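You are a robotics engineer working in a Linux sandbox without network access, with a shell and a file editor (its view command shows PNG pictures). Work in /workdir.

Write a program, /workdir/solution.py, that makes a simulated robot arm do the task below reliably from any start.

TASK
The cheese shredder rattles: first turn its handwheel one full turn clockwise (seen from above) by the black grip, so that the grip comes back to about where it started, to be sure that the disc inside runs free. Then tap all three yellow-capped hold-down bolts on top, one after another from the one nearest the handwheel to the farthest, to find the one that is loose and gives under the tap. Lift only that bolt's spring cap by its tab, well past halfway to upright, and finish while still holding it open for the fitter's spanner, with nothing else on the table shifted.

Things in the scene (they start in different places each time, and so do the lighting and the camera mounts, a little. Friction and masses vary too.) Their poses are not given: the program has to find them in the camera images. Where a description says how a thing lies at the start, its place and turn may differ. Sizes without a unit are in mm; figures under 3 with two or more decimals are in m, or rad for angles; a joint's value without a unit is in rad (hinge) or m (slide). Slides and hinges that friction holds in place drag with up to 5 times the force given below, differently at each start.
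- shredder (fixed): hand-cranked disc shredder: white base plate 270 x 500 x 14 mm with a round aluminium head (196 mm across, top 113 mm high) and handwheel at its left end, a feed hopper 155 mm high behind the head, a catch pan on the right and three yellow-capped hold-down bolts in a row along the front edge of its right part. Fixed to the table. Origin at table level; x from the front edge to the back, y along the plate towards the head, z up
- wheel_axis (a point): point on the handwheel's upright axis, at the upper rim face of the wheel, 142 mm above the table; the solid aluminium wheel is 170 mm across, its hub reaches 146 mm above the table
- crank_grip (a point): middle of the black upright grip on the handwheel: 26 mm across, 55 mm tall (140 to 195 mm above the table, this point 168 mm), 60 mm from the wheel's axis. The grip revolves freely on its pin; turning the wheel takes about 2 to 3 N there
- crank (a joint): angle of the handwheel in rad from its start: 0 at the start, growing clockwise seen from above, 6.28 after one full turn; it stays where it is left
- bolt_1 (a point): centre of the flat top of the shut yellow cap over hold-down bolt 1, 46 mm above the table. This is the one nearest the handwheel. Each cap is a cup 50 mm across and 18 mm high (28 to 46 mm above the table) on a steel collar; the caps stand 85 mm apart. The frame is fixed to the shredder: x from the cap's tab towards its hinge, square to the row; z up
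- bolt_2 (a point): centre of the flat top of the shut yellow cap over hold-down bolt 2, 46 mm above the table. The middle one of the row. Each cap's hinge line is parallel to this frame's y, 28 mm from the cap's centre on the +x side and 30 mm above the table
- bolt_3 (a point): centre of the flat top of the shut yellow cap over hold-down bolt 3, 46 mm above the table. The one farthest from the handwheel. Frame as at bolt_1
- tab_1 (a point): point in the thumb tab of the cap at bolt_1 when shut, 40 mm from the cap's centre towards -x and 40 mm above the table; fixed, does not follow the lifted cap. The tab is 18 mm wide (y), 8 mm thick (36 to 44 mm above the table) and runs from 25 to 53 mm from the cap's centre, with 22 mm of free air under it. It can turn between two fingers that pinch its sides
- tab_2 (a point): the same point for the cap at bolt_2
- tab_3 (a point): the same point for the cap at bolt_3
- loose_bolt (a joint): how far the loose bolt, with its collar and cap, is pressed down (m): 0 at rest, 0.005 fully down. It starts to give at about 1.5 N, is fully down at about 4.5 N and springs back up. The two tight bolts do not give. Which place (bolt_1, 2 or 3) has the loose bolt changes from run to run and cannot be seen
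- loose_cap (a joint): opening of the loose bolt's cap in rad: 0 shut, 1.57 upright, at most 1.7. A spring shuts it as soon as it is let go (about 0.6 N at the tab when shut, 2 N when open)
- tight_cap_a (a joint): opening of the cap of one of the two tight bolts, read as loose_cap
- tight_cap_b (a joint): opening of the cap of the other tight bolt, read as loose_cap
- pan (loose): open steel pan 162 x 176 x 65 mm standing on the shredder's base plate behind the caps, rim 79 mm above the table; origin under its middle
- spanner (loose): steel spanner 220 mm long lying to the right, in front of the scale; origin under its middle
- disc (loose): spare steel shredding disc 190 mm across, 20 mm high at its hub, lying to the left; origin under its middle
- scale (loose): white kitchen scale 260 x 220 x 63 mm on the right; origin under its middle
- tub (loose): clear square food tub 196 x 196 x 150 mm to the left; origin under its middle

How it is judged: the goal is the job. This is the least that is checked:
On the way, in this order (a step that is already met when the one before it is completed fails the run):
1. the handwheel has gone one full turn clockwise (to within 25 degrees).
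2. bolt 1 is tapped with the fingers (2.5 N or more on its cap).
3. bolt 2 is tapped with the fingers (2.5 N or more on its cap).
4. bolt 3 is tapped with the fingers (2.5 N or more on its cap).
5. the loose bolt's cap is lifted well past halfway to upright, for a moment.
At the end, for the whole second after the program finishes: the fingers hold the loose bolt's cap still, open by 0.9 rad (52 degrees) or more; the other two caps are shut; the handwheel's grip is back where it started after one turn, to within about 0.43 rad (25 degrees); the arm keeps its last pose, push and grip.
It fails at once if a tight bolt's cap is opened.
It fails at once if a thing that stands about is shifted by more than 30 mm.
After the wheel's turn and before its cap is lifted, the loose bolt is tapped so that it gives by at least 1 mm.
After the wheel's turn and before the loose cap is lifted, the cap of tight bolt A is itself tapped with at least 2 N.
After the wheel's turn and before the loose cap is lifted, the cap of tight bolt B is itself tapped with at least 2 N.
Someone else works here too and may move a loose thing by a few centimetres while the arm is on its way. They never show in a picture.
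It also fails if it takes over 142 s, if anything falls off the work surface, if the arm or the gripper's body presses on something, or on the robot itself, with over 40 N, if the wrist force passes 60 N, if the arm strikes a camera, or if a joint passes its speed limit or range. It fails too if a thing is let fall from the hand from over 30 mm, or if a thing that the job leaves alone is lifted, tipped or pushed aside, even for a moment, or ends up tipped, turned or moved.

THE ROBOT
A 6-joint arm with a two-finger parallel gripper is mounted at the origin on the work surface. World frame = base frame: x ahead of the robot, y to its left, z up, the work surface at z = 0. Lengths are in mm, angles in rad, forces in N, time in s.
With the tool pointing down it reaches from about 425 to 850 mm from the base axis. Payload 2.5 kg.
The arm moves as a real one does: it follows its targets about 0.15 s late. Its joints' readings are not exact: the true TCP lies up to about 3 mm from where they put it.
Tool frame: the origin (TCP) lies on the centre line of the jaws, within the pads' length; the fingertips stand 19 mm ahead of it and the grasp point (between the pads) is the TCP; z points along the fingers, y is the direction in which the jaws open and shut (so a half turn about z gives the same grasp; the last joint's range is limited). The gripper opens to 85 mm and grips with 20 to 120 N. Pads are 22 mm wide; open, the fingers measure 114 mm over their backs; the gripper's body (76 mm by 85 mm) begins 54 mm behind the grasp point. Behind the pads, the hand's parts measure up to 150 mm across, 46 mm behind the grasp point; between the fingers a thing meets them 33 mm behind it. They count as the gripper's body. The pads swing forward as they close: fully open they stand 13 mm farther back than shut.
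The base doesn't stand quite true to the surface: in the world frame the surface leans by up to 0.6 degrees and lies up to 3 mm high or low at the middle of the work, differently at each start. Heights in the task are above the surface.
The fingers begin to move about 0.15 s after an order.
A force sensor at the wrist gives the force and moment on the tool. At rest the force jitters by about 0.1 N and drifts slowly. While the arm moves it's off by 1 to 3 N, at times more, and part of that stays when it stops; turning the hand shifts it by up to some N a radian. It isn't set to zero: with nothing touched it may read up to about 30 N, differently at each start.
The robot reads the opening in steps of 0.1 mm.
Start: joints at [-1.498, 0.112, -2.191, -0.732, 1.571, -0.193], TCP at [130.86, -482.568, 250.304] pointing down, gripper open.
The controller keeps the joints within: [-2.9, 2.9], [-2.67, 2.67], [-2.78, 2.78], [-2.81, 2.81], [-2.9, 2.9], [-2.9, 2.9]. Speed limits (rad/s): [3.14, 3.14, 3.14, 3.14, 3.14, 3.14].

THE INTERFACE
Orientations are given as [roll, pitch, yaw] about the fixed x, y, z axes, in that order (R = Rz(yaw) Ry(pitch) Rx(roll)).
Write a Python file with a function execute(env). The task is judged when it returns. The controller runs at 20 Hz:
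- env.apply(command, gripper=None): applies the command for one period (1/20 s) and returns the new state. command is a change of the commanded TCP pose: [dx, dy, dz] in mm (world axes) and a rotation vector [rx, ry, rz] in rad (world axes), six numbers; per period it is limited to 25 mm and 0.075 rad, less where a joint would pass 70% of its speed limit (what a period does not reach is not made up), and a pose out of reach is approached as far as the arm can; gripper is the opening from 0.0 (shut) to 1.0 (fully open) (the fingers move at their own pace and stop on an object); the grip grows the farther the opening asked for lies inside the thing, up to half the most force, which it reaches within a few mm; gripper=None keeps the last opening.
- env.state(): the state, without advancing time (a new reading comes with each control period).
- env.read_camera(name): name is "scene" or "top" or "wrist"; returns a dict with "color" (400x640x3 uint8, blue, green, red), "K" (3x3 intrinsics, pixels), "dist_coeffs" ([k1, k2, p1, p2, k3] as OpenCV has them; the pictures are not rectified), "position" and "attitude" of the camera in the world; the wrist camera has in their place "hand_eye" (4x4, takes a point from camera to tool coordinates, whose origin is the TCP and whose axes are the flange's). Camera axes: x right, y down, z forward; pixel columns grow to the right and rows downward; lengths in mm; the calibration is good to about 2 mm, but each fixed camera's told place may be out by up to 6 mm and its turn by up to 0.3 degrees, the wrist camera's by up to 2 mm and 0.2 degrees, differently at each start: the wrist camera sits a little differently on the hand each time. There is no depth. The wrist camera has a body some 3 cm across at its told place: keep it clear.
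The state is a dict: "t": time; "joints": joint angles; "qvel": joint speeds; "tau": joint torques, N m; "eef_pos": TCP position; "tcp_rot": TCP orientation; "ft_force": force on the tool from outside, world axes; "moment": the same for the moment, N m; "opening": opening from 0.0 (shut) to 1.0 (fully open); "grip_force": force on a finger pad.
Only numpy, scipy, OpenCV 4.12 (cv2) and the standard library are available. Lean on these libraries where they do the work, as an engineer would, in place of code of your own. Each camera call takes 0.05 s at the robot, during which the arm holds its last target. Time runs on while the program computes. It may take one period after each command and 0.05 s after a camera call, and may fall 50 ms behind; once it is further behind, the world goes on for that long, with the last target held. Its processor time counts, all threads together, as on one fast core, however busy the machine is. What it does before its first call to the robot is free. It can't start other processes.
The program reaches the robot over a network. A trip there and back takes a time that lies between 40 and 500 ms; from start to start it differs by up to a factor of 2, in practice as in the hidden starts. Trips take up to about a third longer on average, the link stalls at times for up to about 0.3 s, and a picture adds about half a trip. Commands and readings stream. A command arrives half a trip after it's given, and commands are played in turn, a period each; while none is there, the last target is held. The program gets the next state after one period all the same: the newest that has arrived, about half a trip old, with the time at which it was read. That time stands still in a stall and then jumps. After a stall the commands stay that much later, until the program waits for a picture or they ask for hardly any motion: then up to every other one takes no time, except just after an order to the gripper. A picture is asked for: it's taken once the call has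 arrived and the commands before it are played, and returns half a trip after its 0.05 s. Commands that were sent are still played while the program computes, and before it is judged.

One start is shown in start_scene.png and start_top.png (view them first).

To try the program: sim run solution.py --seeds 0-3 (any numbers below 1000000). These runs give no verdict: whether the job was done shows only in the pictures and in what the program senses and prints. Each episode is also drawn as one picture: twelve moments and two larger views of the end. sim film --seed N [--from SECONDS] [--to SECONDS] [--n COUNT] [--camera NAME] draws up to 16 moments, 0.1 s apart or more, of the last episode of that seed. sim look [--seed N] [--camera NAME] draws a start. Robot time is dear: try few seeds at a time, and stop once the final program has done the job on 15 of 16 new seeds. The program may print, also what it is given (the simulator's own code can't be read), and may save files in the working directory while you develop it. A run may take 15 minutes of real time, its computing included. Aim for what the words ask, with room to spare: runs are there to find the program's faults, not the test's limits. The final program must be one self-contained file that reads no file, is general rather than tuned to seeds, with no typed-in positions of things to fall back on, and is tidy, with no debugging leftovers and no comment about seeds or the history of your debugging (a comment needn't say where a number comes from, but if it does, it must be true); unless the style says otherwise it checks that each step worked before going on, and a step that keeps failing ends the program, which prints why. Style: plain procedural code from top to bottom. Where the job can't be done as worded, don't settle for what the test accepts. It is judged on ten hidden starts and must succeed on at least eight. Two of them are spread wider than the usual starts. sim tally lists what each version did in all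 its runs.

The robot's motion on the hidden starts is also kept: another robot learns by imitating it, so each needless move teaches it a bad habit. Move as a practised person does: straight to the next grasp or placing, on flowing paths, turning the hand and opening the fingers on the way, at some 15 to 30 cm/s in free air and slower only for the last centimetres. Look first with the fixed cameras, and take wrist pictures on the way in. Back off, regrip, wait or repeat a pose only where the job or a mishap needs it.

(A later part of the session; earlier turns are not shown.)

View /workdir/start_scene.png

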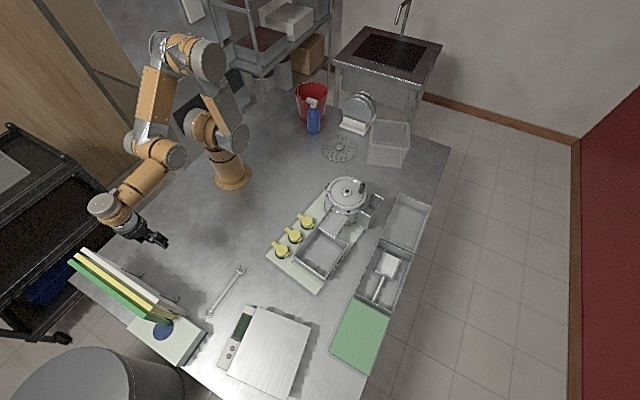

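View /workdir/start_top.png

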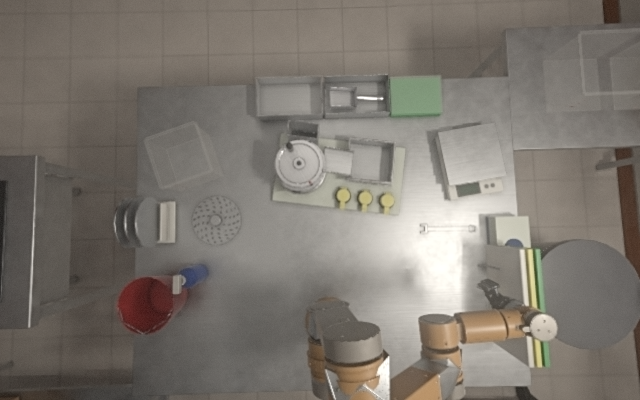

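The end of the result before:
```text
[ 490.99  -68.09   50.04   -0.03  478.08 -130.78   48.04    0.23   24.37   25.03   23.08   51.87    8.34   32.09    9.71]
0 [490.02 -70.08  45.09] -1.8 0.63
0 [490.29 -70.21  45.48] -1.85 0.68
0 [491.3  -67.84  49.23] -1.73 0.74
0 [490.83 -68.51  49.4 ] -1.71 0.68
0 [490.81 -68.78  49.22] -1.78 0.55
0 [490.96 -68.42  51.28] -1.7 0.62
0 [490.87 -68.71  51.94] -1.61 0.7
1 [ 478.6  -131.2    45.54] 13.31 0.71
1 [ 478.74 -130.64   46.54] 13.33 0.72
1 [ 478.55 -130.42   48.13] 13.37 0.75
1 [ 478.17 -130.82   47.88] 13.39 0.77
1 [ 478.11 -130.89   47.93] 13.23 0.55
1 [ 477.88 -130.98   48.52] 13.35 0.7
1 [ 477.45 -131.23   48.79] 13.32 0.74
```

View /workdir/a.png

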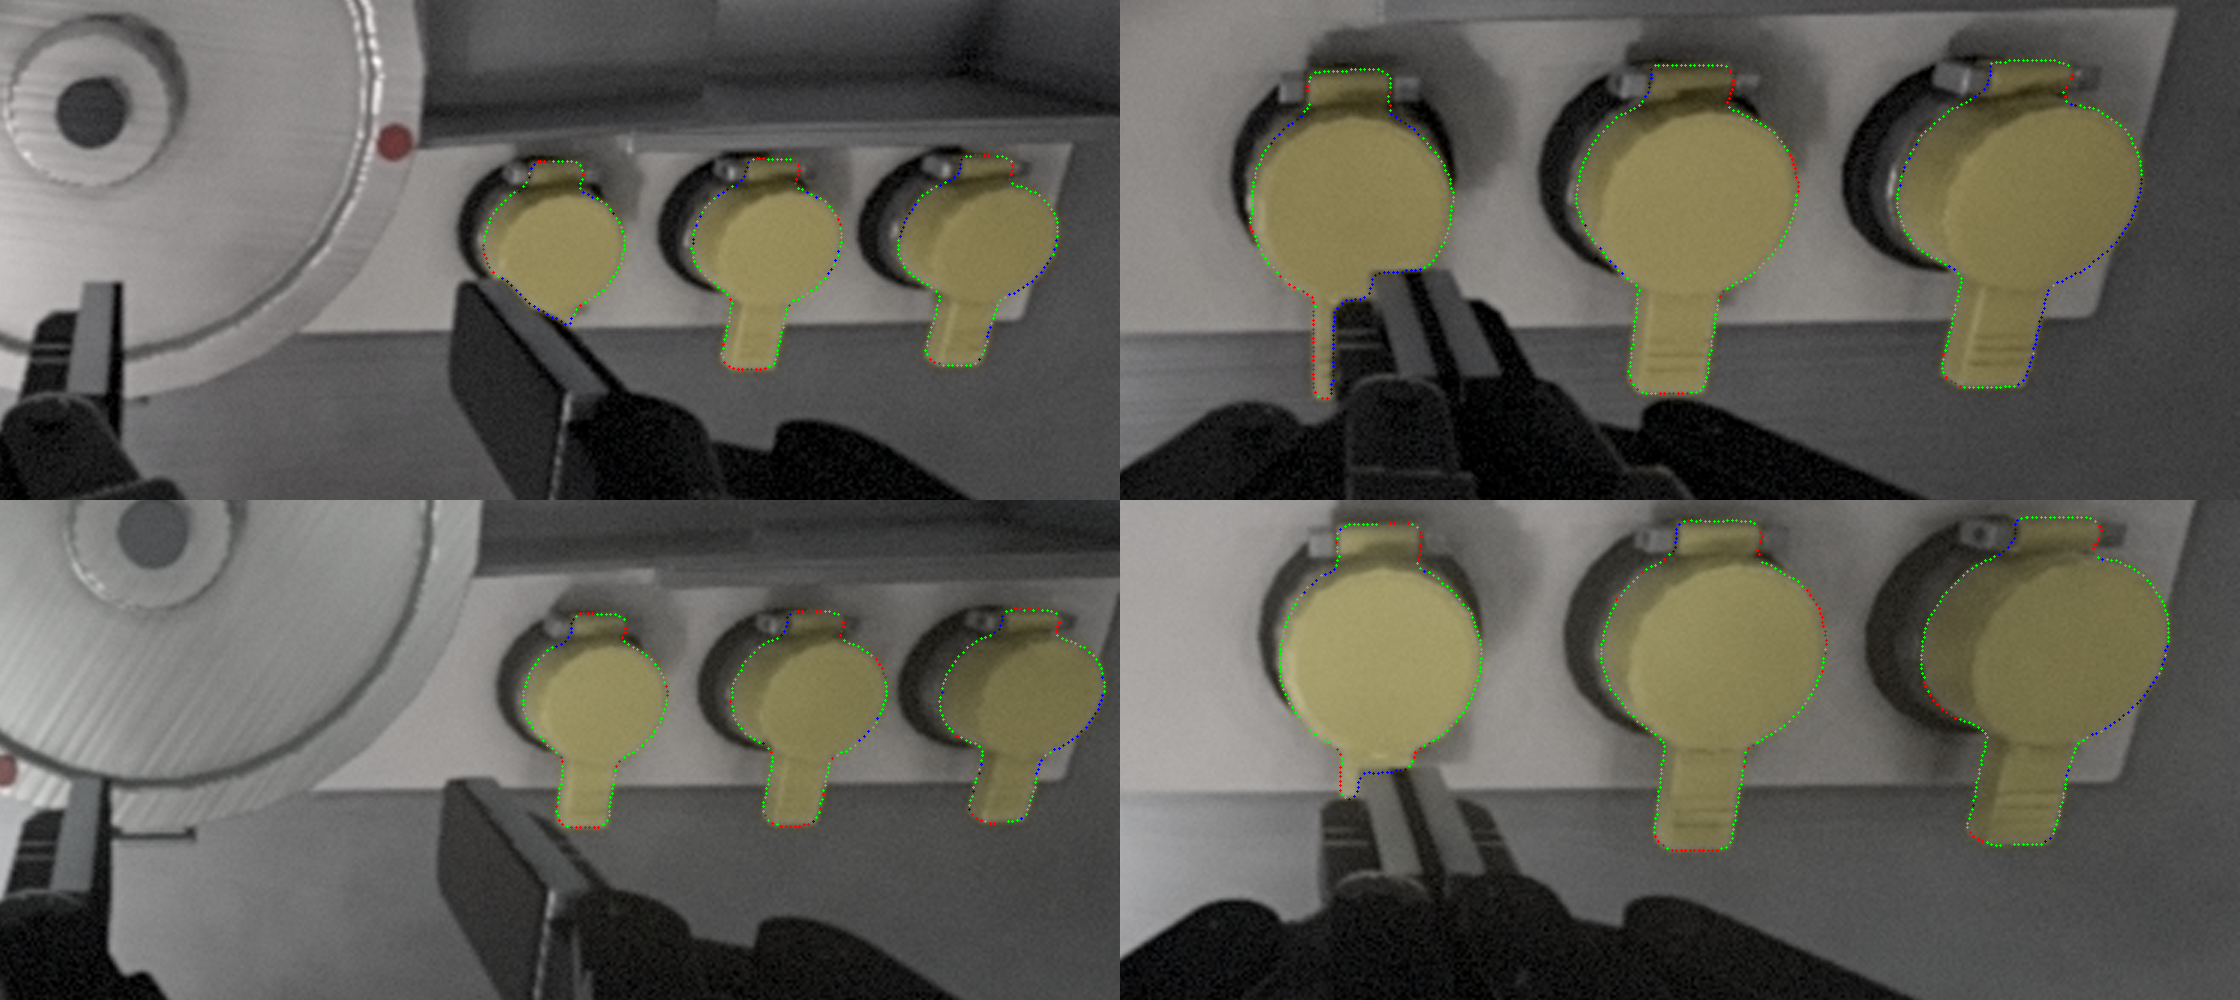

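```bash
cd /workdir; cat > solution.py <<'E'
"""Turn the shredder's handwheel once, tap its three bolts, hold the loose one's cap open.

Lengths in mm, angles in rad, forces in N. The hand points straight down throughout, with its
jaws along the row of caps. A "row" is [x, y, z, yaw]: the top of the middle cap and the
direction from tab to hinge.
"""
from itertools import combinations

import cv2
import numpy as np
from scipy.interpolate import BSpline
from scipy.optimize import least_squares
from scipy.spatial.transform import Rotation

# Robot
PERIOD = 0.05
STROKE = 85.0
FINGERTIP = 19.0            # ahead of the TCP
SPEED = 280.0
ACCELERATION = 500.0
FORCE_LIMIT = 45.0
UP = np.array([0.0, 0.0, 1.0])

# Shredder; heights are counted from the top of the caps
CAP_TOP = 46.0              # above the table
CAP_PITCH = 85.0
HINGE = np.array([28.0, 0.0, -16.0])
PINCH = np.array([-42.0, 0.0, -6.0])
TAB_WIDTH = 18.0
WHEEL_TOP = 96.0
WHEEL_FROM_ROW = np.array([84.0, 261.0, WHEEL_TOP])     # where to search for the wheel's axis
WHEEL_EDGES = (9.0, 21.0, 72.0, 85.0)                   # radii of nut, hub, inner and outer rim
CRANK_RADIUS = 60.0
GRIP_WIDTH = 26.0
GRIP_HEIGHT = 53.0          # above the wheel

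# Job
TURN_SPEED = 90.0
TAP_SPEED = 2.0             # contact is stiff and its report comes late
TOUCH_FORCE = 0.9
TAP_FORCE = 3.6
LOOSE_GIVE = 1.2
LIFT_SPEED = 50.0
LIFT_ANGLE = 1.25
TRIES = 3


# ---------------------------------------------------------------- geometry and cameras

def turned(yaw, vector):
    return Rotation.from_euler("z", yaw).apply(vector)


def cap_top(row, index):
    """Centre of the top of cap 0, 1 or 2, counted from the handwheel."""
    return row[:3] + turned(row[3], [0.0, CAP_PITCH * (1 - index), 0.0])


def on_crank(axis, angle):
    """Points at the given angles on the circle that the grip describes round the axis."""
    return axis + CRANK_RADIUS * np.stack([np.cos(angle), np.sin(angle), 0 * angle], -1)


def take_picture(arm, name):
    """A picture with the camera's place and rotation matrix in the world."""
    if name == "wrist":
        hold(arm, 0.35)
    view = dict(arm["env"].read_camera(name))
    state = arm["state"] = arm["env"].state()
    if name == "wrist":
        hand = Rotation.from_euler("xyz", state["tcp_rot"]).as_matrix()
        view["rotation"] = hand @ view["hand_eye"][:3, :3]
        view["position"] = state["eef_pos"] + hand @ view["hand_eye"][:3, 3]
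    else:
        view["rotation"] = Rotation.from_euler("xyz", view["attitude"]).as_matrix()
    return view


def pixel_rays(view, pixels):
    """World directions through the pixels, scaled to fall by 1."""
    flat = cv2.undistortPoints(np.float64(pixels).reshape(-1, 1, 2), view["K"], view["dist_coeffs"])
    rays = np.c_[flat[:, 0], np.ones(len(flat))] @ view["rotation"].T
    return rays / -rays[:, 2:]


def brightness_at(view, points):
    """Log brightness of the picture at a 2-D array of world points."""
    local = (points - view["position"]) @ view["rotation"]
    flat = local[..., :2] / local[..., 2:]
    flat *= 1 + view["dist_coeffs"][0] * np.sum(flat ** 2, -1, keepdims=True)
    pixels = flat * np.diag(view["K"])[:2] + view["K"][:2, 2]
    grey = np.log(cv2.cvtColor(view["color"], cv2.COLOR_BGR2GRAY).astype(np.float32) + 15)
    return cv2.remap(grey, np.float32(pixels), None, cv2.INTER_LINEAR, borderMode=cv2.BORDER_REPLICATE)


# ---------------------------------------------------------------- finding things

def yellow_outlines(view):
    """Outlines of the yellow patches, in pixels, cut at half the local colour strength."""
    blue, green, red = cv2.split(cv2.GaussianBlur(np.float32(view["color"]), (0, 0), 0.6))
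    yellow = cv2.resize(np.minimum(green, red) - blue, None, fx=2, fy=2)
    floor = cv2.resize(6 + 0.1 * red, None, fx=2, fy=2)
    mask = yellow > np.maximum(0.5 * cv2.dilate(yellow, np.ones((13, 13))), floor)
    outlines, _ = cv2.findContours(np.uint8(mask), cv2.RETR_EXTERNAL, cv2.CHAIN_APPROX_NONE)
    return [(outline[:, 0] + 0.5) / 2 - 0.5 for outline in outlines if len(outline) > 40]


def find_row(view):
    """The row of three cap-sized yellow patches in a fixed camera's picture, or None."""
    centres = []
    for outline in yellow_outlines(view):
        patch = view["position"] + pixel_rays(view, outline) * (view["position"][2] - CAP_TOP)
        moments = cv2.moments(np.float32(patch[:, :2]))
        if 1400 < moments["m00"] < 4500:
            centres.append(np.array([moments["m10"], moments["m01"]]) / moments["m00"])
    row, least_error = None, 20.0
    for three in combinations(centres, 3):
        left, middle, right = sorted(three, key=lambda centre: -centre[1])
        along = left - right
        error = abs(np.linalg.norm(along) - 2 * CAP_PITCH) + np.linalg.norm(left + right - 2 * middle)
        if error < least_error:
            row, least_error = np.r_[np.mean(three, 0), CAP_TOP, np.arctan2(-along[0], along[1])], error
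    if row is not None:
        row[:3] += turned(row[3], [6.0, 0.0, 0.0])      # the tabs pull the patches' centres forward
    return row


def outline_misses(row, camera, rays):
    """By how much each ray passes outside the nearest cap: its cup, tab and hinge lug."""
    heights = np.linspace(-18.0, 0.0, 10)
    points = camera - row[:3] + rays * (camera[2] - row[2] - heights)[:, None, None]
    x, y, _ = np.moveaxis(points @ Rotation.from_euler("z", row[3]).as_matrix(), -1, 0)
    y = np.abs(y - CAP_PITCH * np.clip(np.round(y / CAP_PITCH), -1, 1))
    cup = np.hypot(x, y) - np.interp(heights, [-18, -4, 0], [24.5, 25, 23])[:, None]
    tab = np.maximum(np.abs(x + 34) - 18, y - 8.5)[4:9]
    lug = np.maximum(np.abs(x - 24) - 8, y - 9.7)[:3]
    return np.vstack([cup, tab, lug]).min(0)


def refine_row(view, row):
    """Fit the caps' shape to their outlines in a wrist picture; None if it does not fit."""
    pixels = [outline[::4] for outline in yellow_outlines(view)]
    if not pixels:
        return None
    rays = pixel_rays(view, np.vstack(pixels))
    rays = rays[outline_misses(row, view["position"], rays) < 25]
    if len(rays) < 100:
        return None
    for scale in (4.0, 0.5):
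        fit = least_squares(outline_misses, row, args=(view["position"], rays), loss="cauchy",
                            f_scale=scale, x_scale=[1, 1, 1, 0.01], ftol=1e-4)
        row = fit.x
    return row if np.mean(np.abs(fit.fun) < 1.5) > 0.6 else None


def find_axis(view, row):
    """The centre of the wheel's concentric edges, and how well they match (0 to 1)."""
    guess = row[:3] + turned(row[3], WHEEL_FROM_ROW)
    reach, search = 90, 25
    y, x = np.mgrid[-reach - search:reach + search + 1, -reach - search:reach + search + 1]
    plan = cv2.GaussianBlur(brightness_at(view, guess + np.dstack([x, y, 0 * x])), (0, 0), 0.8)
    slope_y, slope_x = np.gradient(plan)
    slope = slope_x + 1j * slope_y
    edges = slope ** 2 / (np.abs(slope) ** 2 + 0.02 ** 2)   # squared: either contrast counts
    offset = (x + 1j * y)[search:-search, search:-search]
    rings = sum(np.exp(-0.5 * (np.abs(offset) - radius) ** 2) / np.sqrt(radius) for radius in WHEEL_EDGES)
    pattern = rings / rings.sum() * np.exp(2j * np.angle(offset))
    match = cv2.matchTemplate(np.float32(np.dstack([edges.real, edges.imag])),
                              np.float32(np.dstack([pattern.real, pattern.imag])), cv2.TM_CCORR)
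    _, quality, _, peak = cv2.minMaxLoc(cv2.resize(match, None, fx=5, fy=5, interpolation=cv2.INTER_CUBIC))
    return guess + np.r_[(np.array(peak) + 0.5) / 5 - 0.5 - search, 0.0], quality


def find_grip(view, axis, margin):
    """The crank angle at which the grip's flanks are darkest against what lies a margin beside
    them, and that contrast."""
    angles = np.radians(np.arange(0, 360, 0.25))
    feet = on_crank(axis, angles)
    sight = feet - view["position"]
    across = np.cross(sight, UP)
    across = (across / np.linalg.norm(across, axis=1, keepdims=True))[:, None]
    spine = feet[:, None] + np.linspace(4, GRIP_HEIGHT - 10, 10)[:, None] * UP
    flanks = [brightness_at(view, spine + side * (GRIP_WIDTH / 2 + margin) * across).mean(1)
              - brightness_at(view, spine + side * (GRIP_WIDTH / 2 - margin) * across).mean(1)
              for side in (-1, 1)]
    contrast = np.sqrt(np.prod(np.maximum(flanks, 0), 0))
    return angles[np.argmax(contrast)], contrast.max()


def look_at_wheel(arm, row):
    """Row, wheel axis and crank angle from the wrist camera."""
    for _ in range(TRIES):
        view = take_picture(arm, "wrist")
        seen = refine_row(view, row)
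        if seen is not None:
            axis, quality = find_axis(view, seen)
            angle, contrast = find_grip(view, axis, 1.5)
            if quality > 0.15 and contrast > 0.15:
                return seen, axis, angle
    raise RuntimeError("the wrist camera cannot make out the caps, the handwheel and its grip")


def look_at_caps(arm, row):
    for _ in range(TRIES):
        seen = refine_row(take_picture(arm, "wrist"), row)
        if seen is not None:
            return seen
    raise RuntimeError("the wrist camera cannot make out the caps")


# ---------------------------------------------------------------- moving

def step(arm, target, yaw=None, width=None):
    """Command one period's motion and watch the wrist force."""
    yaw = arm["yaw"] if yaw is None else yaw
    command = np.r_[target - arm["target"], 0.0, 0.0, yaw - arm["yaw"]]
    arm["state"] = arm["env"].apply(command, None if width is None else width / STROKE)
    arm["target"], arm["yaw"] = np.array(target), yaw
    if np.linalg.norm(arm["state"]["ft_force"] - arm["rest_force"]) > FORCE_LIMIT:
        raise RuntimeError("the hand has run into something")


def hold(arm, seconds):
    for _ in range(round(seconds / PERIOD)):
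        step(arm, arm["target"])


def follow(arm, path, speed, yaw=None, width=None):
    """Run along a finely sampled path, slowing for its bends and ends, turning the hand on the way."""
    chords = np.diff(path, axis=0)
    lengths = np.linalg.norm(chords, axis=1)
    distance = np.r_[0.0, np.cumsum(lengths)]
    bend = np.linalg.norm(np.diff(chords / lengths[:, None], axis=0), axis=1) / lengths[1:]
    allowed = np.r_[0.0, np.minimum(speed ** 2, ACCELERATION / (bend + 1e-9)), 0.0]
    speeds = np.sqrt((allowed + 2 * ACCELERATION * np.abs(distance[:, None] - distance)).min(1))
    times = np.r_[0.0, np.cumsum(2 * lengths / (speeds[:-1] + speeds[1:]))]
    ticks = np.linspace(0.0, times[-1], int(times[-1] / PERIOD) + 2)[1:]
    targets = np.column_stack([np.interp(ticks, times, column) for column in path.T])
    yaws = np.interp(ticks, times, np.interp(distance, distance[[0, -1]],
                                             [arm["yaw"], arm["yaw"] if yaw is None else yaw]))
    for target, heading in zip(targets, yaws):
        step(arm, target, heading, width)
        width = None


def glide(arm, points, yaw=None, width=None):
    """Move to the last point on a curve that rounds off the points before it."""
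    corners = np.vstack([arm["target"], points])
    degree = min(2, len(points))
    knots = np.r_[np.zeros(degree), np.linspace(0, 1, len(corners) - degree + 1), np.ones(degree)]
    path = BSpline(knots, corners, degree)(0.5 - 0.5 * np.cos(np.linspace(0, np.pi, 150)))
    follow(arm, path, SPEED, yaw, width)


def holds(arm, width):
    """Whether the fingers are squeezing something of about this width."""
    return arm["state"]["grip_force"] > 3 and abs(arm["state"]["opening"] * STROKE - width) < 4


def grasp(arm, width, squeeze):
    """Close on a thing of the given width; whether the fingers have met it."""
    step(arm, arm["target"], width=width - squeeze)
    for _ in range(round(2.5 / PERIOD)):
        if holds(arm, width):
            return True
        hold(arm, PERIOD)
    return False


def release(arm, width):
    """Open the fingers and give them time to clear the thing."""
    step(arm, arm["target"], width=width)
    hold(arm, 0.25)


# ---------------------------------------------------------------- the job

def locate_shredder(arm):
    for name in ("top", "scene", "top"):
        row = find_row(take_picture(arm, name))
        if row is not None:
            return row
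    raise RuntimeError("the fixed cameras do not show a row of three yellow caps")


def turn_wheel(arm, row):
    """Crank the wheel once round clockwise; returns the row as the wrist camera saw it."""
    open_width = 55.0
    lookout = row[:3] + turned(row[3], WHEEL_FROM_ROW + [-60.0, -25.0, 120.0])
    swing = (arm["target"] + lookout) / 2
    swing[:2] *= 1.15 * np.hypot(*lookout[:2]) / np.hypot(*swing[:2])    # keep clear of the base
    glide(arm, [swing, lookout], row[3], open_width)
    row, axis, start = look_at_wheel(arm, row)
    arm["target"], arm["rest_force"] = arm["state"]["eef_pos"].copy(), arm["state"]["ft_force"]

    angle, finish = start, start - 2 * np.pi
    for _ in range(TRIES):
        centre = axis + (GRIP_HEIGHT - 14) * UP
        grip = on_crank(centre, angle)
        glide(arm, [grip + 75 * UP, grip + 45 * UP, grip], row[3])
        if grasp(arm, GRIP_WIDTH, 4.0):
            follow(arm, on_crank(centre, np.linspace(angle, finish, 200)), TURN_SPEED)
            hold(arm, 0.2)
        done = holds(arm, GRIP_WIDTH)
        release(arm, open_width)
        if done:
            return row
        print("The grip is not in the fingers: looking again.")
        glide(arm, [arm["target"] + 90 * UP, lookout])
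        row, axis, seen = look_at_wheel(arm, row)
        angle += 0.5 - (angle + 0.5 - seen) % (2 * np.pi)
    raise RuntimeError("the handwheel's grip keeps escaping the fingers")


def tap(arm, top, gap, approach):
    """Come down to a gap above the cap and press on it. Returns the height of the cap's top and
    how far it gave, or None if no cap was met."""
    start = top + (FINGERTIP + gap) * UP
    glide(arm, approach + [start])
    heights, forces = [], []
    while arm["target"][2] > start[2] - gap - 10:
        before = arm["state"]["t"]
        step(arm, arm["target"] - TAP_SPEED * PERIOD * UP)
        height, force = arm["state"]["eef_pos"][2], arm["state"]["ft_force"][2]
        if arm["state"]["t"] == before or height > start[2] + 1.0:
            continue
        heights.append(height)
        forces.append(force)
        unloaded = np.min(np.convolve(forces, np.ones(3) / 3, "valid")) if len(forces) > 2 else forces[0]
        if force - unloaded > TAP_FORCE:
            touch = heights[np.flatnonzero(np.array(forces) - unloaded < TOUCH_FORCE)[-1]]
            return touch - FINGERTIP, touch - height
    return None


def find_loose_bolt(arm, row):
    """Tap the three caps in turn; returns the row and the top of the cap that gave."""
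    lookout = cap_top(row, 0) + turned(row[3], [-20.0, 0.0, 100.0])
    clear = arm["target"] + 65 * UP
    glide(arm, [clear, np.r_[lookout[:2], clear[2]], lookout], row[3])
    row = look_at_caps(arm, row)

    for _ in range(TRIES):
        tops, gives = [], []
        for index in range(3):
            top = cap_top(row, index)
            over = top + (FINGERTIP + 22) * UP
            approach = [over] if arm["target"][2] > over[2] else [np.r_[arm["target"][:2], over[2]], over]
            if not tops:
                step(arm, arm["target"], width=0.0)
            felt = tap(arm, top, 2.0 if tops else 4.0, approach)
            if felt is None:
                raise RuntimeError(f"the fingers met no cap at bolt {index + 1}")
            row[2] = felt[0]
            tops.append(cap_top(row, index))
            gives.append(felt[1])
        print("The bolts gave by", np.round(gives, 1), "mm.")
        loose = np.flatnonzero(np.array(gives) > LOOSE_GIVE)
        if len(loose) == 1:
            return row, loose[0], tops[loose[0]]
    raise RuntimeError("tapping does not single out one loose bolt")


def lift_cap(arm, top, yaw):
    """Pinch the tab near the fingertips and carry it round the hinge; it pivots between the pads."""
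    open_width = 38.0
    swing = Rotation.from_euler("y", np.linspace(0, LIFT_ANGLE, 60)[:, None]).apply(PINCH - HINGE)
    arc = top + turned(yaw, HINGE + swing) + (FINGERTIP - 8) * UP
    for _ in range(TRIES):
        height = max(arm["target"][2], top[2] + FINGERTIP) + 22
        glide(arm, [np.r_[arm["target"][:2], height], np.r_[arc[0, :2], height], arc[0]], yaw, open_width)
        if grasp(arm, TAB_WIDTH, 3.0):
            follow(arm, arc, LIFT_SPEED)
            hold(arm, 1.0)
            if holds(arm, TAB_WIDTH):
                return
        print("The tab is not in the fingers: trying again.")
        release(arm, open_width)
    raise RuntimeError("the tab keeps escaping the fingers")


def execute(env):
    state = env.state()
    arm = {"env": env, "state": state, "target": np.array(state["eef_pos"]),
           "yaw": state["tcp_rot"][2], "rest_force": state["ft_force"]}
    try:
        row = locate_shredder(arm)
        row = turn_wheel(arm, row)
        row, loose, top = find_loose_bolt(arm, row)
        lift_cap(arm, top, row[3])
        print(f"Bolt {loose + 1} is the loose one; its cap is held open.")
    except RuntimeError as reason:
        print("Stopped:", reason)
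E
cat > test_vis.py <<'E'
import solution as S, vis1, pickle, glob, numpy as np, cv2, time
def V(c,s):
    v=vis1.view(c,s); v['rotation']=v['R']; v['position']=v['p']; return v
for f in sorted(glob.glob('d/p1*')):
    log,pics=pickle.load(open(f,'rb'))
    top=V(*pics[0][1:3]); row=S.find_row(top); print('top',row)
    for p in pics[2:6]:
        v=V(p[1],p[2]); t=time.process_time(); r=S.refine_row(v,row); t1=time.process_time(); a,q=S.find_axis(v,r); g=S.find_grip(v,a,1.5)
        print(r,a,S.turned(-r[3],a-r[:3]),round(q,2),np.degrees(g[0]),g[1],round(t1-t,3),round(time.process_time()-t1,3))
for f in sorted(glob.glob('d/p0*')):
    d=pickle.load(open(f,'rb')); print(S.find_row(V(d['top'],0)),S.find_row(V(d['scene'],0)))
for i in range(1,13):
    print(S.find_row(dict(top,color=cv2.imread('pics/look_%d.png'%i))))
E
python3 test_vis.py
```

```text
top [492.69 -69.51  46.    -0.04]
[489.86 -70.42  44.59  -0.03] [583.23 187.35 140.59] [ 85.62 260.45  96.  ] 0.56 137.0 1.1480653 0.026 0.019
[490.31 -70.16  45.72  -0.03] [584.01 188.42 141.72] [ 85.39 261.44  96.  ] 0.53 173.5 0.7819476 0.023 0.019
[491.48 -67.78  49.56  -0.03] [585.01 192.06 145.56] [ 85.35 262.64  96.  ] 0.48 80.25 0.21639703 0.02 0.018
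[490.95 -68.55  49.52  -0.03] [584.6  190.2  145.52] [ 85.79 261.45  96.  ] 0.17 200.5 0.1017728 0.023 0.019
top [ 468.06 -126.97   46.      0.22]
[ 478.63 -131.1    45.72    0.23] [502.11 141.81 141.72] [ 85.47 260.24  96.  ] 0.65 340.5 0.174679 0.024 0.018
[ 478.7  -130.89   46.28    0.23] [502.47 141.86 142.28] [ 86.2  259.86  96.  ] 0.67 341.50000000000006 0.30003652 0.025 0.019
[ 478.6  -130.45   48.16    0.23] [502.34 142.49 144.16] [ 86.05 260.1   96.  ] 0.53 112.0 0.1175219 0.022 0.019
[ 478.18 -130.92   47.9     0.23] [501.29 142.83 143.9 ] [ 85.84 260.97  96.  ] 0.16 249.25000000000003 0.06002144 0.026 0.019
[ 468.06 -126.97   46.      0.22] [ 480.64 -140.88   46.      0.22]
[492.69 -69.51  46.    -0.04] [488.53 -71.15  46.    -0.06]
[ 466.54 -117.75   46.     -0.06]
[ 494.67 -250.03   46.      0.05]
[ 452.47 -102.06   46.     -0.22]
[492.68  43.97  46.     0.06]
[ 476.91 -134.11   46.     -0.03]
[ 518.73 -162.19   46.      0.08]
[480.11 -84.3   46.    -0.02]
[ 478.27 -206.49   46.      0.11]
[ 487.62 -117.38   46.     -0.1 ]
[ 453.54 -195.14   46.     -0.11]
[512.75   9.04  46.    -0.  ]
[ 473.64 -104.81   46.     -0.13]
```

```bash
cd /workdir; cat > t2.py <<'E'
from test_vis import *
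ims=[]
for f in sorted(glob.glob('d/p1*')):
    log,pics=pickle.load(open(f,'rb'))
    row=S.find_row(V(*pics[0][1:3]))
    for p in pics[2:4]:
        v=V(p[1],p[2]); r=S.refine_row(v,row); a,q=S.find_axis(v,r)
        im=cv2.resize(v['color'],None,fx=3,fy=3,interpolation=cv2.INTER_CUBIC)
        th=np.linspace(0,6.28,120); circ=np.c_[np.cos(th),np.sin(th),0*th]
        for R,z,col in [(9,0,(0,255,0)),(21,0,(0,255,0)),(72,0,(0,255,0)),(85,0,(0,255,0)),(60,-2,(0,0,255)),(60,46,(255,0,0))]:
            for u in vis1.proj(v,a+R*circ+[0,0,z]): cv2.circle(im,tuple(int(x) for x in (u+.5)*3),1,col,-1)
        ims.append(im[100:900,500:1350])
cv2.imwrite('a.png',np.vstack([np.hstack(ims[:2]),np.hstack(ims[2:])]))
E
python3 t2.py >/dev/null
```

View /workdir/a.png

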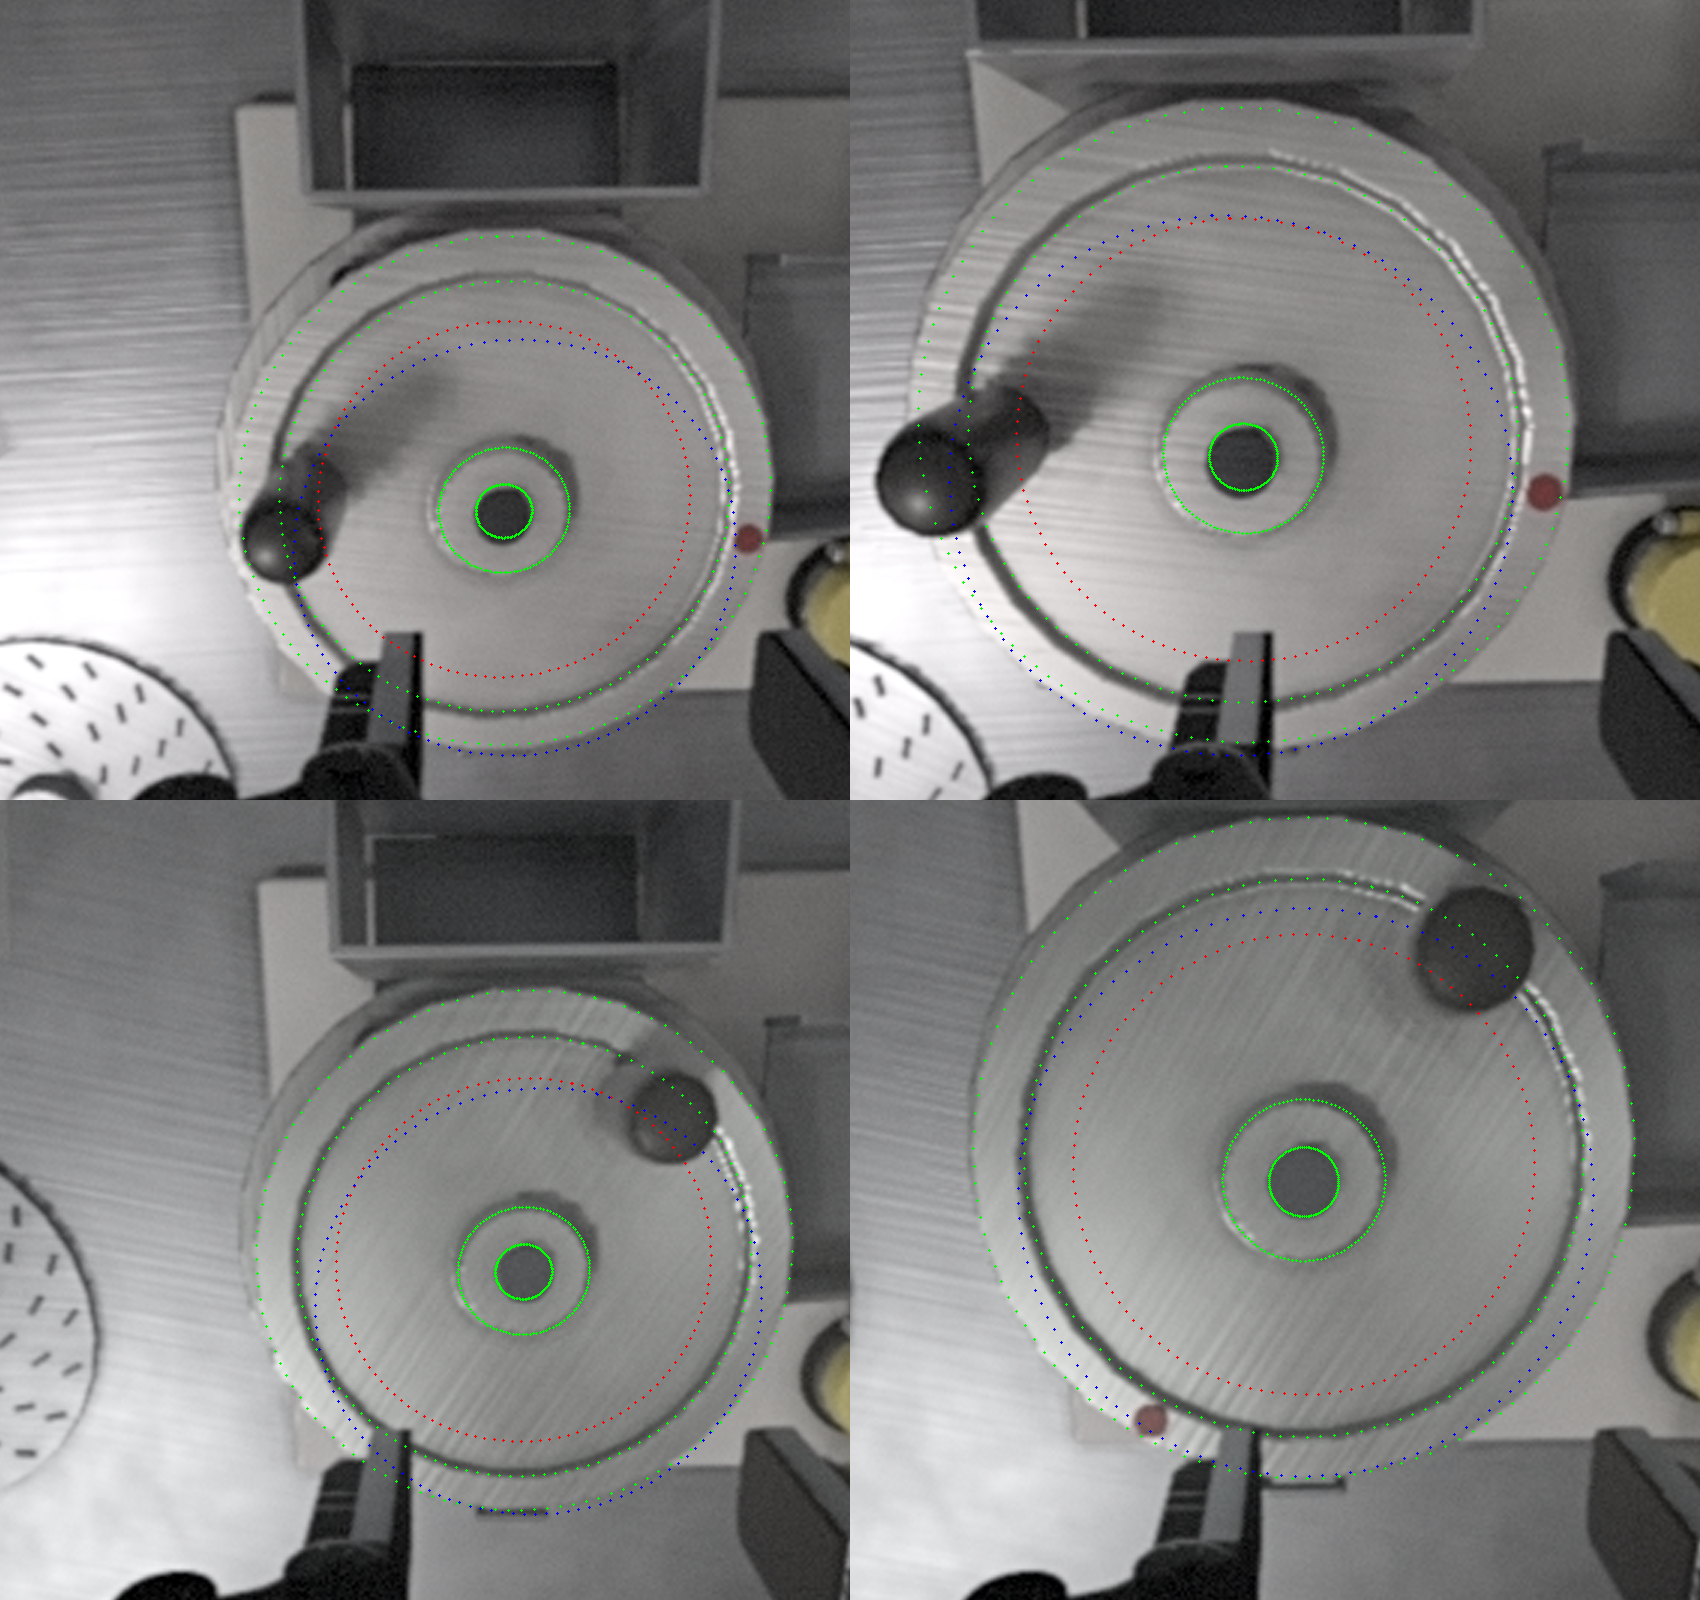

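```bash
cd /workdir; python3 - <<'E'
s=open('solution.py').read()
a=s.index('def find_grip'); b=s.index('def look_at_wheel')
s=s[:a]+'''def find_grip(view, axis):
    """The crank angle at which the grip's top is darkest against its surround, and that contrast."""
    angles = np.radians(np.arange(0, 360, 0.25))
    tops = on_crank(axis + (GRIP_HEIGHT - 4) * UP, angles)[:, None]
    around = on_crank(0, np.radians(np.arange(0, 360, 10))) / CRANK_RADIUS
    contrast = sum(np.minimum(brightness_at(view, tops + (GRIP_WIDTH / 2 + margin) * around)
                              - brightness_at(view, tops + (GRIP_WIDTH / 2 - margin) * around), 0.8).mean(1)
                   for margin in (1.0, 2.0, 4.0)) / 3
    return angles[np.argmax(contrast)], contrast.max()


'''+s[b:]
s=s.replace('find_grip(view, axis, 1.5)','find_grip(view, axis)').replace('[-60.0, -25.0, 120.0]','[-58.0, -25.0, 150.0]').replace('[84.0, 261.0','[86.0, 261.0')
open('solution.py','w').write(s)
E
sed -i 's/a,1.5)/a)/' test_vis.py; python3 test_vis.py | head -10
cat > wrap.txt <<'E'


_execute = execute
def execute(env):
    import pickle, os, time
    log=[]; pics=[]; cur=np.zeros(6)
    class W:
        def state(s): return env.state()
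        def apply(s,c,g=None):
            cur[:]+=c; st=env.apply(c,g); log.append((cur.copy(),st,g)); return st
        def read_camera(s,n):
            c=env.read_camera(n); pics.append((n,c,env.state(),len(log))); return c
    def spy(name):
        f=globals()[name]
        def g(*a):
            r=f(*a); print(name,len(log),r); return r
        globals()[name]=g
    np.set_printoptions(precision=2,suppress=True)
    for n in ('find_row','refine_row','find_axis','find_grip','grasp','tap'): spy(n)
    try: _execute(W())
    finally:
        fn='d/r_%d.pkl'%os.getpid(); print(fn); pickle.dump((log,pics),open(fn,'wb'))
E
cat solution.py wrap.txt > dev.py; sim run dev.py --seeds 0-1
```

```text
top [492.69 -69.51  46.    -0.04]
[489.86 -70.42  44.59  -0.03] [583.23 187.29 140.59] [ 85.62 260.39  96.  ] 0.56 81.0 0.5063779 0.024 0.035
[490.31 -70.16  45.72  -0.03] [584.01 188.36 141.72] [ 85.39 261.38  96.  ] 0.53 81.25 0.55450624 0.025 0.034
[491.48 -67.78  49.56  -0.03] [585.01 192.2  145.56] [ 85.34 262.78  96.  ] 0.48 81.5 0.26298502 0.018 0.035
[490.95 -68.55  49.52  -0.03] [584.6  190.14 145.52] [ 85.79 261.39  96.  ] 0.17 165.75 0.07771752 0.024 0.035
top [ 468.06 -126.97   46.      0.22]
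[ 478.63 -131.1    45.72    0.23] [502.05 141.87 141.72] [ 85.43 260.31  96.  ] 0.65 342.5 0.44661674 0.023 0.034
[ 478.7  -130.89   46.28    0.23] [502.41 142.13 142.28] [ 86.2  260.13  96.  ] 0.66 342.0 0.41986108 0.022 0.033
[ 478.6  -130.45   48.16    0.23] [502.48 142.75 144.16] [ 86.25 260.32  96.  ] 0.54 194.0 0.11976322 0.02 0.033
[ 478.18 -130.92   47.9     0.23] [501.63 142.7  143.9 ] [ 86.15 260.76  96.  ] 0.16 141.0 0.050364763 0.025 0.034
seed 0: ran (33.36 s, 0.06 s of it while the program computed)
  peaks (forces smoothed over 0.04 s; joint_speed as a share of its limit): {'wrist_N': 28.85, 'joint_speed': 0.26}
  printed:
    find_row 0 [492.69 -69.51  46.    -0.04]
    refine_row 77 [491.37 -68.51  46.69  -0.03]
    find_axis 77 (array([585.41, 189.43, 142.69]), 0.6344630122184753)
    find_grip 77 (np.float64(1.413716694115407), np.float32(0.5728177))
    grasp 125 True
    refine_row 269 [490.06 -67.97  48.22  -0.03]
    tap 333 (np.float64(49.10549914432265), np.float64(0.15495875555191674))
    tap 394 (np.float64(48.61303386900323), np.float64(0.13018379002912184))
    tap 488 (np.float64(48.128580186912075), np.float64(3.3062336601698945))
    The bolts gave by [0.2 0.1 3.3] mm.
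    grasp 532 True
    Bolt 3 is the loose one; its cap is held open.
    d/r_3884.pkl
seed 1: ran (31.33 s, 0.07 s of it while the program computed)
  peaks (forces smoothed over 0.04 s; joint_speed as a share of its limit): {'wrist_N': 35.33, 'joint_speed': 0.29}
  printed:
    find_row 0 [ 468.06 -126.97   46.      0.22]
    refine_row 69 [ 478.95 -130.49   46.28    0.23]
    find_axis 69 (array([502.8 , 142.51, 142.28]), 0.688513994216919)
    find_grip 69 (np.float64(5.938482779910706), np.float32(0.38241658))
    grasp 114 True
    refine_row 256 [ 477.54 -130.49   47.11    0.23]
    tap 361 (np.float64(46.34660529999937), np.float64(3.100227557086612))
    tap 415 (np.float64(46.27257040342403), np.float64(0.12812792335145673))
    tap 468 (np.float64(46.17952307399311), np.float64(0.1205856306034292))
    The bolts gave by [3.1 0.1 0.1] mm.
    grasp 508 True
    Bolt 1 is the loose one; its cap is held open.
    d/r_3887.pkl
seed 0 drawn, picture: /workdir/pics/film_6_0.png
seed 1 drawn, picture: /workdir/pics/film_6_1.png
2 run
```

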